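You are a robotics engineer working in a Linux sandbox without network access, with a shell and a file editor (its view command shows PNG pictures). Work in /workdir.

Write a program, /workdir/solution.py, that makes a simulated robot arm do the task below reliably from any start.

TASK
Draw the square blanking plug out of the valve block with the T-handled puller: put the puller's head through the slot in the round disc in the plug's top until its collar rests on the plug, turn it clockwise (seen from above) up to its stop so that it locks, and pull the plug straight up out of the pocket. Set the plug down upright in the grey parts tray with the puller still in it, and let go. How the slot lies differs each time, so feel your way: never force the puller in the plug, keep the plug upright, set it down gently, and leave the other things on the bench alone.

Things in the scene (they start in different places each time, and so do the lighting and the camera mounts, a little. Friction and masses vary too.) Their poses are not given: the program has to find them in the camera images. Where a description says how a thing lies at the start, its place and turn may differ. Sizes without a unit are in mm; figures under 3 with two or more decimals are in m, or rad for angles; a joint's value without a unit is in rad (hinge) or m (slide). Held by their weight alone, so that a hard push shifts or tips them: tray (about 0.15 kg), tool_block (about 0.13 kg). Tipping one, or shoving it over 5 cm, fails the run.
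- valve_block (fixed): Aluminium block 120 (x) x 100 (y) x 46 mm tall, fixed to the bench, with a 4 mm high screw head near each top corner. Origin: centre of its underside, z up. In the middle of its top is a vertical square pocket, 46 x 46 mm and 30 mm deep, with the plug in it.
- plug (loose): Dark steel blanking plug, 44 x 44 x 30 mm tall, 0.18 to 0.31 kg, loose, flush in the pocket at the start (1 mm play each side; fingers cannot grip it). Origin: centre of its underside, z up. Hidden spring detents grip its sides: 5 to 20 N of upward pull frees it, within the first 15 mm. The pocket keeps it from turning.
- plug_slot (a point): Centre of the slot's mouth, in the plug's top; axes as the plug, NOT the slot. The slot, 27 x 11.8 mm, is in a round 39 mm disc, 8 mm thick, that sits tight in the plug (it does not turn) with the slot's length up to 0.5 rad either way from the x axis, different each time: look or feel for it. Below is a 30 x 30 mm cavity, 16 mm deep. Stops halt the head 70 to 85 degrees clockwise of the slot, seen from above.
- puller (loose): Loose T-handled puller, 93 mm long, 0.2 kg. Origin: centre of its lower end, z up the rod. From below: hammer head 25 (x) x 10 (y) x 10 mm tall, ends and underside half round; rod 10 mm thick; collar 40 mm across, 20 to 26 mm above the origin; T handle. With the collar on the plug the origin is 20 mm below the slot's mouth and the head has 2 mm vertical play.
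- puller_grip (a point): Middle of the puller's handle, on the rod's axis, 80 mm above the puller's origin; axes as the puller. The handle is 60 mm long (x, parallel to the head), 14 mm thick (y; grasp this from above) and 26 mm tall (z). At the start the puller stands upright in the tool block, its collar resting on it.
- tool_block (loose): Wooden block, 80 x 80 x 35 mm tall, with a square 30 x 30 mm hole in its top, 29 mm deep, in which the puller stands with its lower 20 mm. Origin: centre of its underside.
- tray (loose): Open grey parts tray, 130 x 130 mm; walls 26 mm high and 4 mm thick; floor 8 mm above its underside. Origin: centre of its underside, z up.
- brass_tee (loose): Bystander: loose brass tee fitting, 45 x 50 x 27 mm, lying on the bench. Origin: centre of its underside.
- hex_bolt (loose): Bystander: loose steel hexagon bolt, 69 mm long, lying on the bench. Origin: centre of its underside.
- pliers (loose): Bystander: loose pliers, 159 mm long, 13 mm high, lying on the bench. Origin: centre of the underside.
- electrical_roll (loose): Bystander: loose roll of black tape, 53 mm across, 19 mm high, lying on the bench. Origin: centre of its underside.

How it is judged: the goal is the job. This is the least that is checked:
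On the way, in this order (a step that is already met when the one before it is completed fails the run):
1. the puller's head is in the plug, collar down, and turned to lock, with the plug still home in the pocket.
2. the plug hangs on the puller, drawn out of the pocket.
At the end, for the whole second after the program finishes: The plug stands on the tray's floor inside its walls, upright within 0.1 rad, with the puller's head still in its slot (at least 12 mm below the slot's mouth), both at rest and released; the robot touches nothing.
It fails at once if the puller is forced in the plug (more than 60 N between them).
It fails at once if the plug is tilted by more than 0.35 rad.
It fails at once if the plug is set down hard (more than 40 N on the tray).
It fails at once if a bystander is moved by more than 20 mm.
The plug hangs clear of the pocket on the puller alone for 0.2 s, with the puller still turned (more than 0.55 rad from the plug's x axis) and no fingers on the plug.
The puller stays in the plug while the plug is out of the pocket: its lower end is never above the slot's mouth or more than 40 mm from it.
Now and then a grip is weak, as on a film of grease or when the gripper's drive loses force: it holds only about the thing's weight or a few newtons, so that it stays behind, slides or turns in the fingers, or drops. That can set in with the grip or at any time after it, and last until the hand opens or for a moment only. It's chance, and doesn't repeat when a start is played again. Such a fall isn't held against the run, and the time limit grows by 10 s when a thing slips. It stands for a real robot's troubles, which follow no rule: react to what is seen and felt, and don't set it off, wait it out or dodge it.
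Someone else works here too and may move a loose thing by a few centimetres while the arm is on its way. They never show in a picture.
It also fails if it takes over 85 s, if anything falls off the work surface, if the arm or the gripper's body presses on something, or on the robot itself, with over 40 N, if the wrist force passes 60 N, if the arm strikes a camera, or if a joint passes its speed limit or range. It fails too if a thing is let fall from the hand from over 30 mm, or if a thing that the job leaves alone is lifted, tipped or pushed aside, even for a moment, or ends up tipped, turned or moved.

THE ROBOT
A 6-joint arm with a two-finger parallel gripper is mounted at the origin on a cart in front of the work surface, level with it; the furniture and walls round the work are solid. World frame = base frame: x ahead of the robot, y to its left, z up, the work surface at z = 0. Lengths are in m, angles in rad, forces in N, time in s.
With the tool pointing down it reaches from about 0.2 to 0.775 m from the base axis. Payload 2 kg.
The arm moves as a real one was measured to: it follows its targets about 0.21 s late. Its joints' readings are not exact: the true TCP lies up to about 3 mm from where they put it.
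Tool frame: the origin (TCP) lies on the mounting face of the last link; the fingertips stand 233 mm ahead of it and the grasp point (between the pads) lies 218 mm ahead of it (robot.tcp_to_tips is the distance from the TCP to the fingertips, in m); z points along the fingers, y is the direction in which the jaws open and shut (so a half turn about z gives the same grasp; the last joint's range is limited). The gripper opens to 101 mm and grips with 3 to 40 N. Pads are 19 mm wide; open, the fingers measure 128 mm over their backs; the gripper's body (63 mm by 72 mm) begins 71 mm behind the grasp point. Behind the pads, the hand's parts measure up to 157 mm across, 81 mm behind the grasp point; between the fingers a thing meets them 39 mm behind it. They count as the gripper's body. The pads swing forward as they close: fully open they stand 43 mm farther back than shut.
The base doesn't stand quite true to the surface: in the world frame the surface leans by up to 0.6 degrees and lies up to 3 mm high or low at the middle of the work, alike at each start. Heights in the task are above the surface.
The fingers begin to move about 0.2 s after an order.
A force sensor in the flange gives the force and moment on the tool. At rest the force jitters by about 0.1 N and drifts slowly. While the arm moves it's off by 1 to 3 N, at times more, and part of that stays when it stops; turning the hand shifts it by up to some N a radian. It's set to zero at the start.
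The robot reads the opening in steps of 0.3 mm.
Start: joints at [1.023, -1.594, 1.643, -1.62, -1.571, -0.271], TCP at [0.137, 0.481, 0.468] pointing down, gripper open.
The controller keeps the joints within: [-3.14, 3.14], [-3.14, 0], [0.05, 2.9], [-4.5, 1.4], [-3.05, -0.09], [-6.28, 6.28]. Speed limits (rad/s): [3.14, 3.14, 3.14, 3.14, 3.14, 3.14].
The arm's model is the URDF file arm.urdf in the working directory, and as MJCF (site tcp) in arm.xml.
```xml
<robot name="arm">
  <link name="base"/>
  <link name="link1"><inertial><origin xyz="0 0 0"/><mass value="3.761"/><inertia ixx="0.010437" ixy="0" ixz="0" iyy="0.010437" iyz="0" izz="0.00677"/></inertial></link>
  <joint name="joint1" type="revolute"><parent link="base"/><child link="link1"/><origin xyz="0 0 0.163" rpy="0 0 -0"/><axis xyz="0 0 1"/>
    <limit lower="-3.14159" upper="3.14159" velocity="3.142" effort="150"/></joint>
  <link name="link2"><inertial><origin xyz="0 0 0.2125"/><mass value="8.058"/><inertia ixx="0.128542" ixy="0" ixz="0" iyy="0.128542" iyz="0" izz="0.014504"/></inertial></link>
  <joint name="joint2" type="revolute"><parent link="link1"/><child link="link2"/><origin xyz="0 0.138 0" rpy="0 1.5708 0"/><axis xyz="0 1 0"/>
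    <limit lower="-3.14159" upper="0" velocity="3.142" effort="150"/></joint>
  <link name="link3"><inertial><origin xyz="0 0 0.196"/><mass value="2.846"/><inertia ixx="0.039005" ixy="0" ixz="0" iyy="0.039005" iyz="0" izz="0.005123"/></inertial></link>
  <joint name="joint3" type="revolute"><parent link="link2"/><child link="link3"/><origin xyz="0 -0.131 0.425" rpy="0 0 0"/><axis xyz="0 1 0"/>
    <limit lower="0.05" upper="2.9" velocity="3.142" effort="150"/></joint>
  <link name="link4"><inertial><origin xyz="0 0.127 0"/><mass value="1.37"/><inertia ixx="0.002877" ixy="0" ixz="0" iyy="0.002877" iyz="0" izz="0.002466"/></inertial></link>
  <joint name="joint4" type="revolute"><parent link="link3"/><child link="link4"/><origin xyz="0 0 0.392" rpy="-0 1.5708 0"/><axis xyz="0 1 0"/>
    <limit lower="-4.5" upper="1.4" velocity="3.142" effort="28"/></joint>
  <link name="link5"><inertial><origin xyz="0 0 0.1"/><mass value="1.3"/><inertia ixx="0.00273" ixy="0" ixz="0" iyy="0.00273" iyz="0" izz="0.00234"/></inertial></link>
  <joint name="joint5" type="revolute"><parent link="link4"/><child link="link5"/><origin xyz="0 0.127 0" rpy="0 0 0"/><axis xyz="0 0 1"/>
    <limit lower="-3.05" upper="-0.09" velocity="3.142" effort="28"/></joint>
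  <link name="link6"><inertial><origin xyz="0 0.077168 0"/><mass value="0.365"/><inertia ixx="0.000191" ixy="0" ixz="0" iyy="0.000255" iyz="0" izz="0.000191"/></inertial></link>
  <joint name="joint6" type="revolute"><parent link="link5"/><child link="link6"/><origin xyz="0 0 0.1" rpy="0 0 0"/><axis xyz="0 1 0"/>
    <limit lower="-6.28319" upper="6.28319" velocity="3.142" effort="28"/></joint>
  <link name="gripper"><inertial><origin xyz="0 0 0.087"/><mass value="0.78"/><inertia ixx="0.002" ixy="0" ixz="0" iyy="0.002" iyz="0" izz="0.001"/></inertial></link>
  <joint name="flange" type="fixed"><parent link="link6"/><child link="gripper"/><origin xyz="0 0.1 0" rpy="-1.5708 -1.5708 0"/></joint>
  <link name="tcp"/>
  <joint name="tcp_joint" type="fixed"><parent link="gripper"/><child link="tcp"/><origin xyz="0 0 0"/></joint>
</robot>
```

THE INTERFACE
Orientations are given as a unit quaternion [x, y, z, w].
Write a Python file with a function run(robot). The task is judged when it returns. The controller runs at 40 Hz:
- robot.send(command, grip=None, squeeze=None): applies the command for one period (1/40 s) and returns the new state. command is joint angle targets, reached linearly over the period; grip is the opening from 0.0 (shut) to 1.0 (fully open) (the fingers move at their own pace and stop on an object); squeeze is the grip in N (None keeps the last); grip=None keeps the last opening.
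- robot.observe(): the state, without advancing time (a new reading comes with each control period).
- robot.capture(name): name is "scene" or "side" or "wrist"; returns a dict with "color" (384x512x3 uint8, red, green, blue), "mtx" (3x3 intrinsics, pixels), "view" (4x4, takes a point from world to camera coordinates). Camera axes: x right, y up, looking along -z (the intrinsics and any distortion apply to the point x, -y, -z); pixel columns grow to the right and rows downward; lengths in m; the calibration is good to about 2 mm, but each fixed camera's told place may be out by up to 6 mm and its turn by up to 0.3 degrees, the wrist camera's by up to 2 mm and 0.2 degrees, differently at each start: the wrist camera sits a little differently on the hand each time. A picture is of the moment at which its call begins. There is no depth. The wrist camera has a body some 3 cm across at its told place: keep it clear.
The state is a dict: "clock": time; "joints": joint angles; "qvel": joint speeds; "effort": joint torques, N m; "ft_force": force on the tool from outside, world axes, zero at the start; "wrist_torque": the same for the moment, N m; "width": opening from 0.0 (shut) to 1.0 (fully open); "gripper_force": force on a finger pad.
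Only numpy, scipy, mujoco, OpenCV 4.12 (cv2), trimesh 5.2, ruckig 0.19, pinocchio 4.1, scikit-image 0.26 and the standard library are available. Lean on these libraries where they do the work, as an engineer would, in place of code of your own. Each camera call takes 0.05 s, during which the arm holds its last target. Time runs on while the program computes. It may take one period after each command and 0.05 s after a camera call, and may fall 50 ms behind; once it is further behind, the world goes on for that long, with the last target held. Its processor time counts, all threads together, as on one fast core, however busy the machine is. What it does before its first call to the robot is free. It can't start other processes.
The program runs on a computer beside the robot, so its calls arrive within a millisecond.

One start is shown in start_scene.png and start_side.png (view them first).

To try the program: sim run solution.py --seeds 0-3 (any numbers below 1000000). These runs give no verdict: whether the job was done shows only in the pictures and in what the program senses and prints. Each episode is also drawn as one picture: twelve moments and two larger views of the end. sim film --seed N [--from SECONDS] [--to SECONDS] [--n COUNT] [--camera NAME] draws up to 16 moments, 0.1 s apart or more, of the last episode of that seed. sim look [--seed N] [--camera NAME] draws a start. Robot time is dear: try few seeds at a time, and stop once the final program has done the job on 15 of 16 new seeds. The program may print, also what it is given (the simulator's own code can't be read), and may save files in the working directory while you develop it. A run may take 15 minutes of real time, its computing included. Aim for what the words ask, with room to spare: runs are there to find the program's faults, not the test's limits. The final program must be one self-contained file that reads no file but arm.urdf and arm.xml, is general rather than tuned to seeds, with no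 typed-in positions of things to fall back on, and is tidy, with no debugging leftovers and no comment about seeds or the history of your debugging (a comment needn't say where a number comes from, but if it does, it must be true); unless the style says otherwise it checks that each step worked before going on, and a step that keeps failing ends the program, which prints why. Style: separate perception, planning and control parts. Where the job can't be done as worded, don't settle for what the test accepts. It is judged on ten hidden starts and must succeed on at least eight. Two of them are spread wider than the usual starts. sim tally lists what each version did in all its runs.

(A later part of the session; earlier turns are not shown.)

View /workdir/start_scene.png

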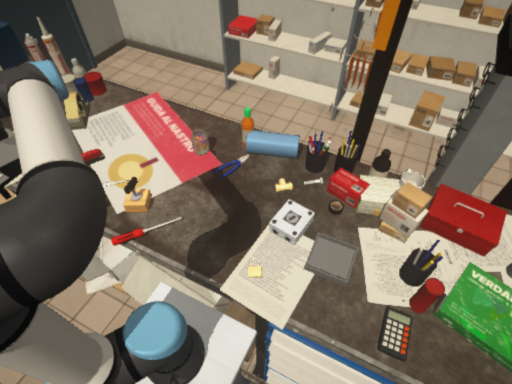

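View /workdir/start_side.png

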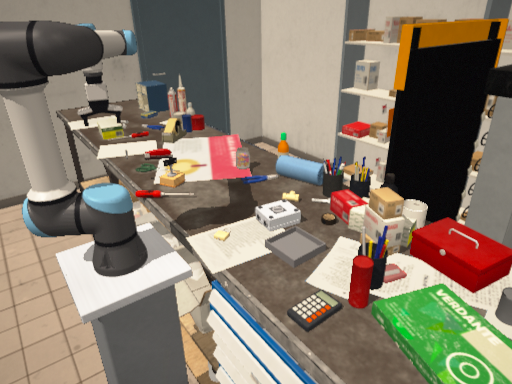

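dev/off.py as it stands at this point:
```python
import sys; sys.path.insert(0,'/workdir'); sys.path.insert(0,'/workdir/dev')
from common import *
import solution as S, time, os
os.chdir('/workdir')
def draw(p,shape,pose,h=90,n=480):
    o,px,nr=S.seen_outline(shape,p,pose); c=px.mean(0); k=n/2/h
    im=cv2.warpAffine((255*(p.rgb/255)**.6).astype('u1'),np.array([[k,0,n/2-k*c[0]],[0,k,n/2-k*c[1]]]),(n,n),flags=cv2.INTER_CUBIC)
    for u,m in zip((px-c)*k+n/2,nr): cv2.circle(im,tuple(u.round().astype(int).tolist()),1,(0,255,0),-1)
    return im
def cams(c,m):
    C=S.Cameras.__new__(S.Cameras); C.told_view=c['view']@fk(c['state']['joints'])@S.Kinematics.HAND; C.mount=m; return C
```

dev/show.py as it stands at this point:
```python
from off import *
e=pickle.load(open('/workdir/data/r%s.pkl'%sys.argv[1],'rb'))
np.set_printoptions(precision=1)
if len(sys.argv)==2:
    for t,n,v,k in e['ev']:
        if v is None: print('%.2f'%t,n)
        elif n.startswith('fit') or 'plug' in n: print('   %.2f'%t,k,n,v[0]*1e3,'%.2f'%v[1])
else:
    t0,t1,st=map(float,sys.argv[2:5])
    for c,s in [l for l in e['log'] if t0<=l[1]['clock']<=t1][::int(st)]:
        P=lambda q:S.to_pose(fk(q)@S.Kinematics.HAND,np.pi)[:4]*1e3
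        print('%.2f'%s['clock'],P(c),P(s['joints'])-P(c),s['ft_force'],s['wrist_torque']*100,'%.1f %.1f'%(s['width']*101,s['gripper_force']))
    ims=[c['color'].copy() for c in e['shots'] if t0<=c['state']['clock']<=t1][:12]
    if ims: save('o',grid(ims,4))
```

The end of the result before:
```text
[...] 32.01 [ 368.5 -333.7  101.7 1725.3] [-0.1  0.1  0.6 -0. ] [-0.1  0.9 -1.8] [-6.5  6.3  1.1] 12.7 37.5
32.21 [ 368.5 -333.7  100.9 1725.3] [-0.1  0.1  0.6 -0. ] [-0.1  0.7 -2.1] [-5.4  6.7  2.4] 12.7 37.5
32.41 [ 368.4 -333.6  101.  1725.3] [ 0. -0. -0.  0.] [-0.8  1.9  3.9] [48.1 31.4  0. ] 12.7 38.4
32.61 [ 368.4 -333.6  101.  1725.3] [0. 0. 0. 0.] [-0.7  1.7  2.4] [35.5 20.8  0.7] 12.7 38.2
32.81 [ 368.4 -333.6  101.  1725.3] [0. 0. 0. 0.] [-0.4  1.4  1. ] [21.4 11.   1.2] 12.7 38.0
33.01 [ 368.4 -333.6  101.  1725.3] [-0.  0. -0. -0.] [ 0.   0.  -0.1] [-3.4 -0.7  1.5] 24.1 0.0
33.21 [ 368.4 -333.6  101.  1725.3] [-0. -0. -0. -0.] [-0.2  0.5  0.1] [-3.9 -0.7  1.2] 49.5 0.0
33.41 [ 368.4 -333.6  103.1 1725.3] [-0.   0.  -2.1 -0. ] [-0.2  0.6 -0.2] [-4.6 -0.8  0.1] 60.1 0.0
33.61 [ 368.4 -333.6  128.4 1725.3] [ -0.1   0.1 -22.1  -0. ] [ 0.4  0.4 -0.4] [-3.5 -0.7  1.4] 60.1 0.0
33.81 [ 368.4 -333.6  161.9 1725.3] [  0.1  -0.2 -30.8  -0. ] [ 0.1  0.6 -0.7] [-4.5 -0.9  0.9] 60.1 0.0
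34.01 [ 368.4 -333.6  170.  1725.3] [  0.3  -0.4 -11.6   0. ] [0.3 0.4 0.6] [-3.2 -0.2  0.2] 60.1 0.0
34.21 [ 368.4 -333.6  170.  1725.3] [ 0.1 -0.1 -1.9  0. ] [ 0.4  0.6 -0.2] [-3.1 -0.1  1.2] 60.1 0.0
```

```bash
cd /workdir/dev; cat > t4.py <<'E'
from off import *
ims=[]
e=pickle.load(open('data/r-0.2080.pkl','rb'))
m=[v[2] for t,n,v,k in e['ev'] if n=='fit_pose:valve_outline'][1]; C=cams(e['shots'][0],m)
sl=[v[0] for t,n,v,k in e['ev'] if n=='fit_pose:slot_outline'][0]
print([v for t,n,v,k in e['ev'] if 'slot_o' in n])
for k in (2,3,4): ims.append(draw(C.in_world(e['shots'][k]),S.slot_outline,sl,45))
e=pickle.load(open('data/r-0.2076.pkl','rb'))
m=[v[2] for t,n,v,k in e['ev'] if n=='fit_pose:valve_outline'][1]; C=cams(e['shots'][0],m)
for t,n,v,k in e['ev']:
    if n=='fit_pose:held_outline' and k in(10,11,16): ims.append(draw(C.in_hand(e['shots'][k]),S.held_outline,v[0],110))
save('o',grid(ims,3))
for f in glob.glob('data/r-*'):
    e=pickle.load(open(f,'rb')); print(f,[(round(s['width']*101,1),round(s['gripper_force'])) for c,s in e['log'][::60] if s['gripper_force']>1],[round(v[0][2]*1e3,1) for t,n,v,k in e['ev'] if n=='fit_pose:held_outline'])
E
python3 t4.py | sed 's/np.float64//g'
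```

View /workdir/pics/o.png

```text
[(array([ 0.5548,  0.0114,  0.044 , -0.1266,  0.    ,  0.    ]), (0.6423271572817668)), (array([ 0.5549,  0.0114,  0.044 , -0.1313,  0.    ,  0.    ]), (0.6666666666666666), array([0., 0., 0.]))]
data/r-0.1967.pkl [(13.0, 94), (13.0, 93), (13.0, 93), (13.0, 93), (13.0, 93), (13.0, 94), (13.0, 94), (13.0, 94), (13.0, 94), (13.0, 95), (13.0, 95), (13.0, 95), (13.0, 95)] [(-79.2), (-79.4), (-79.3), (-78.9), (-79.0), (-78.9), (-78.8), (-78.9)]
data/r-0.2080.pkl [(13.0, 56), (13.0, 55), (13.0, 55), (13.0, 55), (13.0, 55), (13.0, 56), (13.0, 56), (13.0, 56), (12.7, 56), (12.7, 57), (12.7, 57), (12.7, 57), (12.7, 57)] [(-79.4), (-79.3), (-79.1), (-78.8), (-78.7), (-78.6), (-78.7), (-78.7)]
data/r-0.1933.pkl [(13.0, 44), (13.0, 44), (12.1, 43), (12.1, 43), (12.1, 43), (12.1, 44), (12.1, 44), (12.1, 44), (12.1, 43), (12.1, 43), (12.1, 43), (12.1, 43), (12.1, 44)] [(-79.7), (-79.9), (-86.1), (-85.7), (-86.1), (-86.4), (-86.5), (-86.5), (-86.5)]
data/r-0.2076.pkl [(13.3, 33), (13.6, 32), (13.6, 32), (13.6, 32), (13.6, 32), (13.6, 32), (13.6, 32), (13.6, 33), (12.7, 36), (12.7, 37), (12.7, 37), (12.7, 37), (12.7, 37), (12.7, 38)] [(-78.7), (-79.2), (-78.9), (-82.2), (-82.4), (-82.6), (-82.7), (-82.7)]
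```

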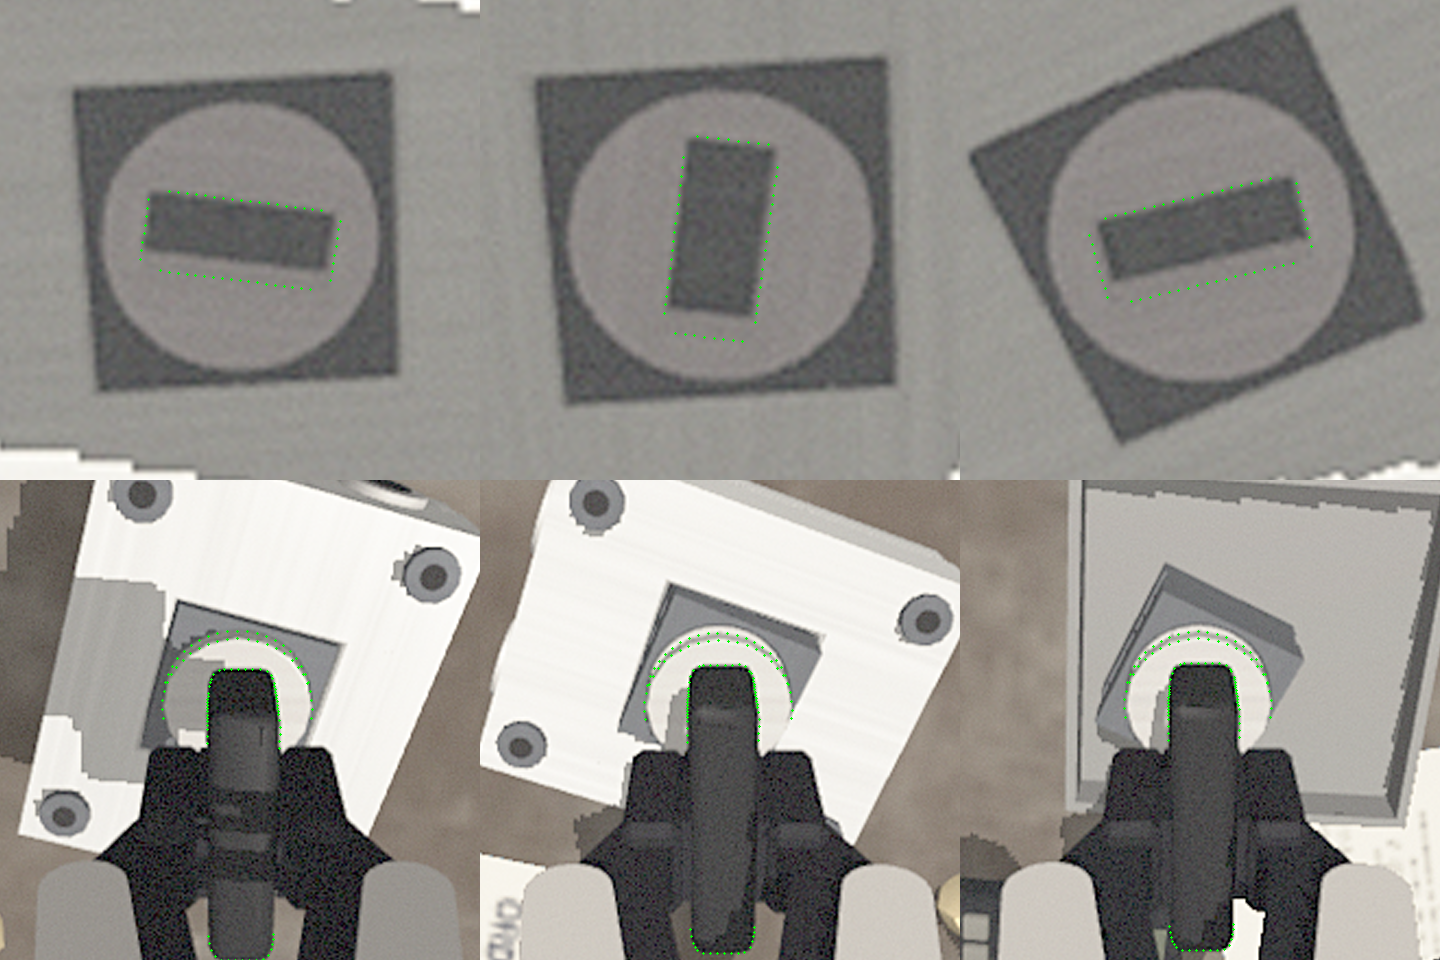

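```bash
cd /workdir/dev; python3 show.py -0.1933;  python3 show.py -0.1933 15 19.5 3; python3 show.py -0.2076 11.5 13.3 2;  python3 show.py -0.2076 23.5 24.4 1
```

```text
   2.42 2 fit_pose:valve_outline [ 479.5  -25.8   44.1 -226.7    0.     0. ] 0.96
   5.82 4 fit_pose:valve_outline [ 479.7  -26.    43.9 -230.2    0.     0. ] 0.91
   5.82 4 fit_pose:slot_outline [479.7 -26.1  43.9 -76.1   0.    0. ] 0.99
6.48 search_puller
   8.23 5 fit_pose:puller_outline [ 415.8  284.5   15.5 2720.9    0.     0. ] 0.93
8.23 grasp_puller
   10.59 6 fit_pose:puller_outline [ 416.3  285.    14.5 2715.6    0.     0. ] 0.89
   11.49 7 fit_pose:puller_outline [ 416.5  285.1   14.2 2718.5    0.     0. ] 0.83
12.42 carry_to_slot
   12.92 8 fit_pose:held_outline [ -0.4  -0.1 -79.7   0.1   8.7   0. ] 0.87
15.17 insert
   15.17 9 fit_pose:held_outline [  0.6  -0.1 -79.9  -1.3   9.2   0. ] 0.51
   15.17 9 fit_pose:held_outline [  0.7  -0.2 -86.1   0.5  -1.    0. ] 0.79
   19.07 10 fit_pose:held_outline [  1.1  -0.1 -85.7   0.2  -4.4   0. ] 0.88
19.07 lock
23.42 draw
   24.79 11 fit_pose:held_outline [  0.5  -0.1 -86.1   1.6  -2.   -0. ] 0.89
   25.54 12 fit_pose:held_outline [  0.4  -0.1 -86.4   0.7  -2.    0. ] 0.87
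25.54 carry_to_tray
   26.02 13 fit_pose:held_outline [  0.5  -0.1 -86.5   0.4  -2.4   0. ] 0.89
   26.02 14 search_pose:plug_outline [ 480.   -26.5   85.1 1304.9    0.     0. ] 0.90
   27.52 15 fit_pose:tray_outline [ 429.6 -211.1   -2.3 -182.7    0.     0. ] 0.81
27.52 set_down
   27.52 16 fit_pose:held_outline [  0.4  -0.1 -86.5  -0.6  -0.4   0. ] 0.84
   28.50 17 fit_pose:tray_outline [ 429.8 -211.    -2.3 -181.8    0.     0. ] 0.80
   28.50 18 fit_pose:held_outline [  0.2  -0.1 -86.5  -0.7   1.6   0. ] 0.89
31.77 let_go
   33.34 19 fit_pose:puller_outline [ 429.8 -210.2   18.4 1644.2    2.1   -0.1] 0.89
   33.34 20 fit_pose:tray_outline [ 429.6 -210.9   -2.5 -181.6    0.     0. ] 0.81
15.02 [ 480.   -26.2  139.5 3065.5] [ -1.9  11.1  -0.1 -13.3] [-9.1 -8.2 -2.6] [-38.9  24.4  -5.4] 12.1 43.3
15.09 [ 480.   -26.2  139.5 3065.5] [-1.   5.7 -0.2 -7.2] [-9.3 -7.1 -1.6] [-34.6  29.1  -5.8] 12.1 43.3
15.17 [ 480.   -26.2  139.5 3065.5] [-0.6  2.9 -0.2 -3.8] [-9.6 -7.3 -2. ] [-30.   29.5  -6.2] 12.1 43.3
15.37 [ 480.1  -26.2  139.1 3065.4] [-0.2  0.5  0.3 -0.6] [-9.  -7.1 -2.4] [-24.8  29.   -5. ] 12.1 43.3
15.44 [ 480.2  -26.3  137.2 3065.2] [-0.3  0.3  2.1 -0. ] [-9.1 -7.3 -2. ] [-23.9  29.3  -5.5] 12.1 43.3
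15.52 [ 480.4  -26.3  136.  3065. ] [-0.3  0.2  2.7  0.2] [-9.4 -7.7 -2. ] [-24.5  30.   -6.4] 12.1 43.3
15.59 [ 480.4  -26.3  136.  3065. ] [-0.3  0.2  1.7  0.2] [-8.9 -7.6 -2. ] [-24.2  28.7  -5.6] 12.1 43.3
15.67 [ 480.4  -26.3  136.  3065. ] [-0.2  0.1  0.9  0.1] [-8.3 -7.1 -2.6] [-23.   28.4  -5.4] 12.1 43.3
15.74 [ 480.4  -26.3  136.  3065. ] [-0.2  0.1  0.4  0.1] [-8.1 -7.  -2.1] [-22.6  29.3  -5.1] 12.1 43.3
15.82 [ 480.4  -26.3  136.  3065. ] [-0.2  0.1  0.1 -0. ] [-8.6 -7.  -2.1] [-22.6  29.8  -5.8] 12.1 43.3
15.89 [ 480.4  -26.3  135.6 3065. ] [-0.1  0.   0.4 -0. ] [-8.6 -6.9 -2.2] [-22.1  30.1  -5.5] 12.1 43.4
15.97 [ 480.4  -26.3  135.  3065. ] [-0.1  0.   0.8  0. ] [-8.5 -6.7 -2.2] [-21.8  30.3  -4.9] 12.1 43.4
16.04 [ 480.4  -26.3  134.4 3065. ] [-0.1  0.   1.1  0. ] [-8.6 -7.2 -2.1] [-22.8  30.7  -5.9] 12.1 43.4
16.12 [ 480.4  -26.3  133.8 3065. ] [-0.1  0.   1.3 -0. ] [-8.8 -6.8 -2.2] [-20.8  31.1  -5.6] 12.1 43.4
16.19 [ 480.4  -26.3  133.2 3065. ] [-0.1  0.   1.4 -0. ] [-8.3 -6.9 -2.3] [-23.1  30.4  -4.8] 12.1 43.4
16.27 [ 480.4  -26.3  132.6 3065. ] [-0.1  0.   1.4 -0. ] [-8.9 -7.4 -1.7] [-23.3  32.   -6.4] 12.1 43.4
16.34 [ 480.4  -26.3  132.  3065. ] [-0.1  0.   1.4 -0. ] [-9.  -7.3 -2. ] [-23.8  31.6  -5.6] 12.1 43.4
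16.42 [ 480.4  -26.3  131.4 3065. ] [-0.1  0.   1.4 -0. ] [-9.1 -7.5 -2. ] [-22.9  32.3  -6. ] 12.1 43.4
16.49 [ 480.4  -26.3  130.8 3065. ] [-0.1  0.   1.4 -0. ] [-8.7 -7.1 -2.1] [-23.6  30.8  -4.4] 12.1 43.4
16.57 [ 480.4  -26.3  130.2 3065. ] [-0.1  0.   1.4 -0. ] [-8.5 -6.7 -2.1] [-22.4  30.4  -5.1] 12.1 43.4
16.64 [ 480.4  -26.3  129.6 3065. ] [-0.1  0.   1.4 -0. ] [-9.  -6.7 -2. ] [-22.   31.   -4.8] 12.1 43.4
16.72 [ 480.4  -26.3  129.  3065. ] [-0.1  0.   1.4 -0. ] [-9.1 -6.5 -2.1] [-23.   32.4  -5.9] 12.1 43.4
16.79 [ 480.4  -26.3  128.4 3065. ] [-0.1  0.   1.4  0. ] [-9.  -7.2 -2.8] [-22.3  31.4  -5. ] 12.1 43.4
16.87 [ 480.4  -26.3  127.8 3065. ] [-0.1  0.   1.4  0. ] [-8.7 -7.  -2.3] [-23.6  29.6  -6.5] 12.1 43.4
16.94 [ 480.4  -26.3  127.2 3065. ] [-0.1  0.   1.4 -0. ] [-9.  -7.5 -2.3] [-25.3  31.2  -5.2] 12.1 43.4
17.02 [ 480.4  -26.3  126.6 3065. ] [-0.1  0.   1.4 -0. ] [-8.7 -7.3 -2.1] [-24.1  31.9  -4.7] 12.1 43.4
17.09 [ 480.4  -26.3  126.  3065. ] [-0.1  0.   1.4  0. ] [-8.7 -7.2 -1.4] [-23.3  31.4  -5.2] 12.1 43.4
17.17 [ 480.4  -26.3  125.4 3065. ] [-0.1  0.   1.4  0. ] [-8.9 -7.3 -1.7] [-23.7  30.9  -5.4] 12.1 43.4
17.24 [ 480.4  -26.3  124.8 3065. ] [-0.1  0.   1.4  0. ] [-8.8 -7.2 -1.9] [-25.5  33.2  -5.6] 12.1 43.4
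17.32 [ 480.4  -26.3  124.2 3065. ] [-0.1  0.   1.4 -0. ] [-8.7 -7.5 -2.2] [-24.   31.7  -5.1] 12.1 43.4
17.39 [ 480.4  -26.3  123.5 3065. ] [-0.1  0.   1.5 -0. ] [-8.5 -7.9 -1.9] [-24.4  30.8  -6.8] 12.1 43.4
17.47 [ 480.4  -26.3  122.6 3065. ] [-0.1  0.   1.8  0. ] [-8.9 -8.2 -2.1] [-25.8  31.5  -6.4] 12.1 43.4
17.54 [ 480.4  -26.3  121.7 3065. ] [-0.1  0.   2.   0. ] [-9.  -7.8 -2.1] [-25.1  30.7  -7.1] 12.1 43.4
17.62 [ 480.4  -26.3  120.8 3065. ] [-0.1  0.   2.1 -0. ] [-9.1 -7.5 -2.8] [-24.5  31.8  -6.3] 12.1 43.4
17.69 [ 480.4  -26.3  119.9 3065. ] [-0.1  0.   2.2  0. ] [-9.3 -7.3 -2.6] [-24.1  32.1  -6.2] 12.1 43.4
17.77 [ 480.4  -26.3  119.  3065. ] [-0.1  0.   2.2 -0. ] [-9.6 -7.1 -2.4] [-23.2  33.9  -6.1] 12.1 43.4
17.84 [ 480.4  -26.3  118.1 3065. ] [-0.1  0.   2.2  0. ] [-9.2 -6.6 -2.1] [-22.3  31.8  -6.6] 12.1 43.4
17.92 [ 480.4  -26.3  117.2 3065. ] [-0.1  0.   2.2  0. ] [-8.9 -6.8 -2.1] [-23.4  31.9  -5. ] 12.1 43.4
17.99 [ 480.4  -26.3  116.3 3065. ] [-0.1  0.   2.2  0. ] [-8.8 -6.9 -1.7] [-23.6  32.1  -4.8] 12.1 43.4
18.07 [ 480.4  -26.3  115.4 3065. ] [-0.1  0.1  2.2  0. ] [-8.7 -6.6 -1.5] [-23.4  30.   -5.4] 12.1 43.4
18.14 [ 480.4  -26.3  114.7 3065. ] [-0.1  0.   2.  -0. ] [-8.7 -7.2 -1.6] [-22.5  29.3  -6. ] 12.1 43.4
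18.22 [ 480.4  -26.3  114.4 3065. ] [-0.1  0.   1.5  0. ] [-9.  -7.5 -2.2] [-24.1  31.1  -5.2] 12.1 43.4
18.29 [ 480.4  -26.3  114.1 3065. ] [-0.1  0.   1.1 -0. ] [-8.5 -7.3 -2.2] [-24.3  29.8  -6.8] 12.1 43.4
18.37 [ 480.4  -26.3  113.8 3065. ] [-0.1  0.   0.9 -0. ] [-9.  -7.8 -2. ] [-25.9  31.4  -5.4] 12.1 43.4
18.44 [ 480.4  -26.3  113.5 3065. ] [-0.1  0.   0.8  0. ] [-8.7 -7.5 -2. ] [-25.5  30.7  -4.9] 12.1 43.4
18.52 [ 480.4  -26.3  113.2 3065. ] [-0.1  0.1  0.7  0. ] [-8.7 -7.6 -1.7] [-25.4  31.1  -6.4] 12.1 43.4
18.59 [ 480.4  -26.3  112.9 3065. ] [-0.1  0.   0.7 -0. ] [-8.9 -7.4 -1.5] [-25.3  30.5  -5.6] 12.1 43.4
18.67 [ 480.4  -26.3  112.6 3065. ] [-0.1  0.   0.7 -0. ] [-9.1 -7.4 -2.1] [-23.8  30.6  -5.4] 12.1 43.4
18.74 [ 480.4  -26.3  112.3 3065. ] [-0.1  0.   0.6 -0. ] [-9.1 -7.5 -1.9] [-24.6  32.   -6.2] 12.1 43.4
18.82 [ 480.4  -26.3  112.  3065. ] [-0.1  0.   0.6 -0. ] [-9.  -6.9 -2.1] [-23.8  31.4  -5.7] 12.1 43.4
18.89 [ 480.4  -26.3  111.7 3065. ] [-0.1  0.   0.6 -0. ] [-8.5 -7.4 -1.9] [-25.4  30.6  -5.6] 12.1 43.4
18.97 [ 480.4  -26.3  111.4 3065. ] [-0.1  0.   0.7  0. ] [-9.4 -7.1  0.5] [-20.6  44.   -4.6] 12.1 43.7
19.04 [ 480.4  -26.3  111.1 3065. ] [ 0.1 -0.   0.9  0. ] [-9.7 -7.4  3.3] [-16.8  59.5  -4.4] 12.1 44.2
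19.17 [ 480.4  -26.4  111.9 3030.1] [ 0.2  0.  -0.  34.9] [-9.3 -6.9  4. ] [-14.7  62.5  -4.9] 12.1 44.3
19.24 [ 480.3  -26.4  111.9 2977.6] [ 0.2  0.1  0.  79.6] [-9.3 -6.5  2.1] [-7.8 31.2 -3.7] 12.1 44.0
19.32 [ 480.3  -26.5  111.9 2925.1] [  0.2   0.1   0.  107.6] [-9.  -6.7  0.6] [-5.4 18.8 -4.1] 12.1 43.9
19.39 [ 480.3  -26.5  111.9 2872.6] [  0.1   0.1   0.  123.1] [-8.7 -6.2  0.6] [-6.4 17.8 -4. ] 12.1 43.8
19.47 [ 480.3  -26.5  111.9 2820.1] [  0.1   0.1   0.1 131.3] [-8.9 -5.9  0.8] [-6.8 16.3 -3.5] 12.1 43.8
11.50 [ 454.9  322.2   91.9 2620.3] [ 0. -0.  0. -0.] [-0.5  1.5  0.3] [ 0.2 -1.8  1.7] 54.8 0.0
11.55 [ 454.9  322.2   91.9 2620.3] [0. 0. 0. 0.] [-0.3  2.   0.4] [-1.1 -1.4  2.5] 48.6 0.0
11.60 [ 454.9  322.2   91.9 2620.3] [-0. -0.  0. -0.] [-0.6  1.8  0.3] [-0.6 -0.3  2.1] 42.1 0.0
11.65 [ 454.9  322.2   91.9 2620.3] [-0. -0. -0.  0.] [-0.6  1.6  0.6] [ 0.8 -1.1  1.4] 35.9 0.0
11.70 [ 454.9  322.2   91.9 2620.3] [-0.  0. -0.  0.] [-0.4  1.8  0.3] [-0.6 -0.4  1.2] 29.4 0.0
11.75 [ 454.9  322.2   91.9 2620.3] [ 0. -0. -0. -0.] [-0.2  1.7  0.3] [ 0.  -0.7  2.6] 23.2 0.0
11.80 [ 454.9  322.2   91.9 2620.3] [0. 0. 0. 0.] [-0.7  2.9  3.2] [15.8 -1.5  1.2] 17.0 4.5
11.85 [ 454.9  322.2   91.9 2620.3] [0.2 0.1 0.4 0. ] [-1.3  1.1  6.2] [-21.1  36.8   1.2] 13.3 34.8
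11.90 [ 454.9  322.2   91.9 2620.3] [0.2 0.1 0.5 0.1] [-1.9  1.4  7. ] [-18.6  49.2   1.6] 13.3 34.3
11.95 [ 454.9  322.2   91.9 2620.3] [0.2 0.1 0.5 0. ] [-1.8  1.3  7.1] [-19.8  48.2   1.8] 13.3 34.3
12.00 [ 454.9  322.2   91.9 2620.3] [0.2 0.1 0.5 0.1] [-1.6  1.5  6.8] [-19.4  48.8   1.8] 13.3 34.3
12.05 [ 455.2  322.3   92.4 2620.3] [ 0. -0. -0. -0.] [-1.6  1.3  6.8] [-18.8  48.1   1. ] 13.3 34.3
12.10 [ 455.2  322.3   92.8 2620.3] [-0.  -0.  -0.5 -0. ] [0.1 2.  2.3] [ 0.6 -6.1  0.8] 13.3 36.3
12.15 [ 455.2  322.3   94.4 2620.3] [-0.  -0.  -2.1 -0. ] [-0.   2.2  1.2] [-0.7 -6.2  1.5] 13.3 36.1
12.20 [ 455.2  322.3   96.9 2620.3] [-0.1 -0.1 -4.4 -0. ] [-0.5  1.9 -2. ] [-1.1  1.   2.8] 13.3 35.3
12.25 [ 455.2  322.3   99.5 2620.3] [-0.2 -0.1 -6.6 -0. ] [-0.1  1.9 -2.3] [-2.   1.7  1.8] 13.3 33.1
12.30 [ 455.2  322.3  101.5 2620.3] [-0.2 -0.1 -7.4 -0. ] [-0.1  2.  -2. ] [-1.1 -0.   1.8] 13.3 32.5
12.35 [ 455.2  322.3  102.3 2620.3] [-0.2 -0.1 -6.5  0. ] [ 0.2  1.7 -2. ] [-2.   0.6  1.4] 13.6 32.4
12.40 [ 455.2  322.3  102.4 2620.3] [-0.1 -0.1 -4.9 -0. ] [-0.3  1.9 -1.7] [-1.9  1.3  3.1] 13.6 32.4
12.45 [ 455.2  322.3  102.4 2620.3] [-0.1 -0.  -3.4 -0. ] [-0.3  1.9 -2. ] [-1.7  0.6  2. ] 13.6 32.4
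12.50 [ 455.2  322.3  102.4 2620.3] [-0.1 -0.  -2.3  0. ] [-0.2  1.2 -2.5] [-3.   2.2  1.8] 13.6 32.4
12.60 [ 455.2  322.3  102.4 2620.3] [-0.1 -0.  -1.   0. ] [-0.7  1.4 -2.6] [-2.1  0.8  1.9] 13.6 32.4
12.65 [ 455.2  322.3  102.8 2620.3] [-0.1 -0.  -1.2  0. ] [-0.7  1.6 -2.2] [-1.4  1.5  2.2] 13.6 32.4
12.70 [ 455.2  322.3  104.5 2620.3] [-0.1 -0.  -2.6 -0. ] [-0.5  1.2 -1.9] [-0.6  0.7  2.2] 13.6 32.4
12.75 [ 455.2  322.3  108.  2620.3] [-0.1 -0.1 -5.7 -0. ] [-0.3  1.8 -2.5] [-1.4 -0.1  2.5] 13.6 32.4
12.80 [ 455.2  322.3  113.1 2620.3] [ -0.2  -0.1 -10.2  -0. ] [-0.4  2.1 -2.8] [-1.4  1.   2.9] 13.6 32.3
12.85 [ 455.2  322.3  119.2 2620.3] [ -0.2  -0.1 -14.6  -0. ] [-0.8  2.1 -2.1] [ 0.2 -0.4  2.8] 13.6 32.3
12.90 [ 455.2  322.3  125.4 2620.3] [ -0.3  -0.1 -18.1   0. ] [-0.6  2.1 -3. ] [-2.1  0.5  2.3] 13.6 32.3
12.95 [ 455.2  322.3  130.9 2620.3] [ -0.2  -0.1 -19.9  -0. ] [ 0.2  1.5 -2.5] [-1.5  1.4  2. ] 13.6 32.3
13.00 [ 455.2  322.3  134.9 2620.3] [ -0.1  -0.1 -19.3  -0. ] [-0.2  1.6 -2.7] [-2.1  1.5  1.6] 13.6 32.4
13.05 [ 455.2  322.3  137.  2620.3] [ -0.   -0.  -16.5   0. ] [ 0.1  2.4 -2. ] [-1.3  1.8  1.7] 13.6 32.4
13.10 [ 455.2  322.3  137.7 2620.3] [  0.    0.  -12.6  -0. ] [-0.1  2.  -1.4] [-1.3  1.3  1.4] 13.6 32.4
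13.15 [ 455.2  322.3  137.7 2620.3] [ 0.1  0.1 -8.7  0. ] [-0.1  1.8 -1.3] [-1.1  0.1  3.3] 13.6 32.4
13.20 [ 455.2  322.1  137.7 2620.6] [ 0.1  0.2 -5.8 -0.3] [-0.6  2.  -2. ] [-1.5  0.2  2.7] 13.6 32.4
13.25 [ 455.5  321.2  137.7 2622.8] [-0.3  1.1 -3.8 -2.5] [-0.7  2.4 -1.2] [-1.1  1.   2.2] 13.6 32.4
13.30 [ 456.3  318.7  137.7 2628.7] [-1.1  3.5 -2.5 -8.1] [-0.7  2.5 -1.6] [1.2 1.7 2.4] 13.6 32.4
23.50 [ 535.1   62.6  103.3 1717.3] [ -0.    0.    0.  -16.7] [-0.2  0.5  1. ] [ 9.1 -5.8  5. ] 13.9 31.0
23.52 [ 535.1   62.6  103.3 1719.3] [  0.    0.    0.  -16.6] [-0.1  0.5  0.7] [ 7.8 -6.   5.6] 13.9 30.9
23.55 [ 535.1   62.6  103.3 1721.3] [  0.    0.    0.  -16.4] [0.1 0.6 0.4] [ 8.8 -5.6  6.2] 13.9 30.8
23.57 [ 535.1   62.6  103.3 1723.3] [ -0.    0.    0.  -16.3] [0.3 0.7 0.7] [ 8.3 -4.6  3.8] 13.9 30.7
23.60 [ 535.1   62.6  103.3 1725.3] [ -0.    0.    0.  -16.3] [-0.2  0.7  0.6] [ 8.2 -2.8  4.6] 13.9 30.6
23.62 [ 535.1   62.6  103.6 1725.3] [  0.    0.   -0.3 -14.2] [0.3 0.9 0.3] [ 7.7 -1.1  3. ] 13.9 30.5
23.65 [ 535.1   62.6  103.9 1725.3] [ -0.    0.   -0.6 -12.1] [0.4 1.1 0.5] [ 8.1 -1.1  2.7] 13.9 30.4
23.68 [ 535.1   62.6  104.2 1725.3] [ -0.    0.   -0.9 -10.2] [0.3 1.1 0.4] [ 7.7 -2.5  2.5] 13.9 30.3
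23.70 [ 535.1   62.6  104.5 1725.3] [-0.   0.  -1.2 -8.4] [ 0.2  0.7 -0.1] [ 5.9 -4.9  3.1] 13.9 30.1
23.73 [ 535.1   62.6  104.8 1725.3] [-0.   0.  -1.4 -6.9] [-0.1  0.4 -1.4] [ 2.2 -7.1  3.4] 13.9 29.9
23.75 [ 535.1   62.6  105.1 1725.3] [-0.1  0.  -1.7 -5.6] [ 0.5  0.5 -1.5] [-0.1 -6.8  3.5] 13.9 29.6
23.77 [ 535.1   62.6  105.4 1725.3] [-0.1  0.  -1.9 -4.6] [ 0.4  0.6 -1.8] [ 1.1 -8.6  3.2] 13.9 29.1
23.80 [ 535.1   62.6  105.7 1725.3] [-0.1  0.  -2.  -3.7] [ 0.4  0.3 -1.5] [ 0.4 -9.8  3.9] 13.9 28.3
23.82 [ 535.1   62.6  106.  1725.3] [-0.1  0.  -2.1 -3. ] [ 0.1  0.3 -1.7] [-0.6 -9.1  5.1] 13.9 28.3
23.85 [ 535.1   62.6  106.3 1725.3] [-0.1  0.  -2.2 -2.4] [ 0.4 -0.1 -1.6] [ 0.1 -7.8  6.2] 13.9 28.3
23.88 [ 535.1   62.6  106.6 1725.3] [ 0.2 -0.  -2.  -1.8] [ 1.  -0.3 11.9] [-5.8 -1.4 21.4] 13.0 35.3
23.90 [ 535.1   62.6  106.9 1725.3] [ 0.3 -0.  -1.8 -1.3] [-0.4  0.6  1.8] [-0.1 20.7 19.6] 13.0 29.7
23.93 [ 535.1   62.6  107.2 1725.3] [ 0.2  0.  -2.  -1. ] [ 0.4  0.5 -0.9] [ -2.3 -13.9  19.7] 13.0 28.7
23.95 [ 535.1   62.6  107.5 1725.3] [ 0.1  0.  -2.2 -0.8] [ 1.   0.9 -2.2] [ -0.  -26.5  19.9] 13.0 28.1
23.98 [ 535.1   62.6  107.8 1725.3] [-0.   0.  -2.3 -0.6] [ 1.1  0.7 -2.8] [  3.1 -33.4  18.5] 13.0 28.1
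24.00 [ 535.1   62.6  108.1 1725.3] [-0.   0.  -2.4 -0.4] [ 1.4  0.8 -2.8] [  3.  -36.2  18.9] 13.0 28.1
24.02 [ 535.1   62.6  108.4 1725.3] [-0.1  0.  -2.5 -0.3] [ 0.9  1.  -2.8] [  3.3 -37.2  18.4] 13.0 28.1
24.05 [ 535.1   62.6  108.7 1725.3] [-0.1  0.  -2.5 -0.2] [ 1.4  0.7 -2.6] [  4.2 -35.9  18.9] 13.0 28.1
24.07 [ 535.1   62.6  109.  1725.3] [-0.1  0.  -2.5 -0.1] [ 1.5  0.7 -2.4] [  3.8 -34.4  17.7] 13.0 28.1
24.10 [ 535.2   62.6  109.3 1725.3] [-0.1  0.1 -2.5 -0. ] [ 1.5  0.6 -2.7] [  3.9 -33.3  17.9] 13.0 28.1
24.12 [ 535.2   62.6  109.6 1725.3] [-0.1  0.  -2.5 -0. ] [ 1.9  0.9 -2.3] [  4.4 -32.8  17.9] 13.0 28.1
24.15 [ 535.2   62.6  109.9 1725.3] [-0.1  0.1 -2.5  0. ] [ 1.   0.8 -0.7] [  3.5 -10.4  19.6] 12.7 37.4
24.18 [ 535.2   62.6  110.2 1725.3] [-0.2  0.  -2.6  0.1] [ 1.8  0.8 -7. ] [ -0.5 -32.3  20.2] 12.7 36.4
24.20 [ 535.2   62.6  110.5 1725.3] [-0.3  0.1 -2.8  0.1] [ 1.8  0.5 -8. ] [ -0.1 -55.4  20.2] 12.7 36.2
24.23 [ 535.2   62.6  110.8 1725.3] [-0.4  0.1 -2.9  0.1] [ 2.3  0.5 -8.3] [ -2.2 -62.3  20.9] 12.7 36.1
24.25 [ 535.2   62.6  111.1 1725.3] [-0.4  0.1 -2.9  0.1] [ 2.3  0.6 -8.5] [ -2.1 -63.2  20.8] 12.7 36.2
24.27 [ 535.3   62.6  111.4 1725.3] [-0.4  0.1 -3.   0.1] [ 2.2  0.4 -8.3] [ -2.1 -60.2  20.9] 12.7 36.1
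24.30 [ 535.3   62.6  111.7 1725.3] [-0.4  0.1 -3.   0.2] [ 1.8  0.5 -8.2] [ -1.1 -58.1  21.3] 12.7 36.1
24.32 [ 535.3   62.6  112.  1725.3] [-0.5  0.1 -3.   0.1] [ 1.7  0.7 -8.3] [ -2.  -56.   21.7] 12.7 36.1
24.35 [ 535.3   62.6  112.3 1725.3] [-0.5  0.1 -3.   0.2] [ 1.5 -0.  -8. ] [ -1.4 -53.9  21.4] 12.7 36.1
24.38 [ 535.3   62.6  112.6 1725.3] [-0.5  0.1 -3.   0.2] [ 2.   0.2 -8.7] [ -1.7 -55.1  21.5] 12.7 36.1
24.40 [ 535.4   62.6  112.9 1725.3] [-0.5  0.1 -3.   0.2] [ 1.8  0.  -9.4] [ -1.3 -58.2  19.6] 12.7 36.1
```

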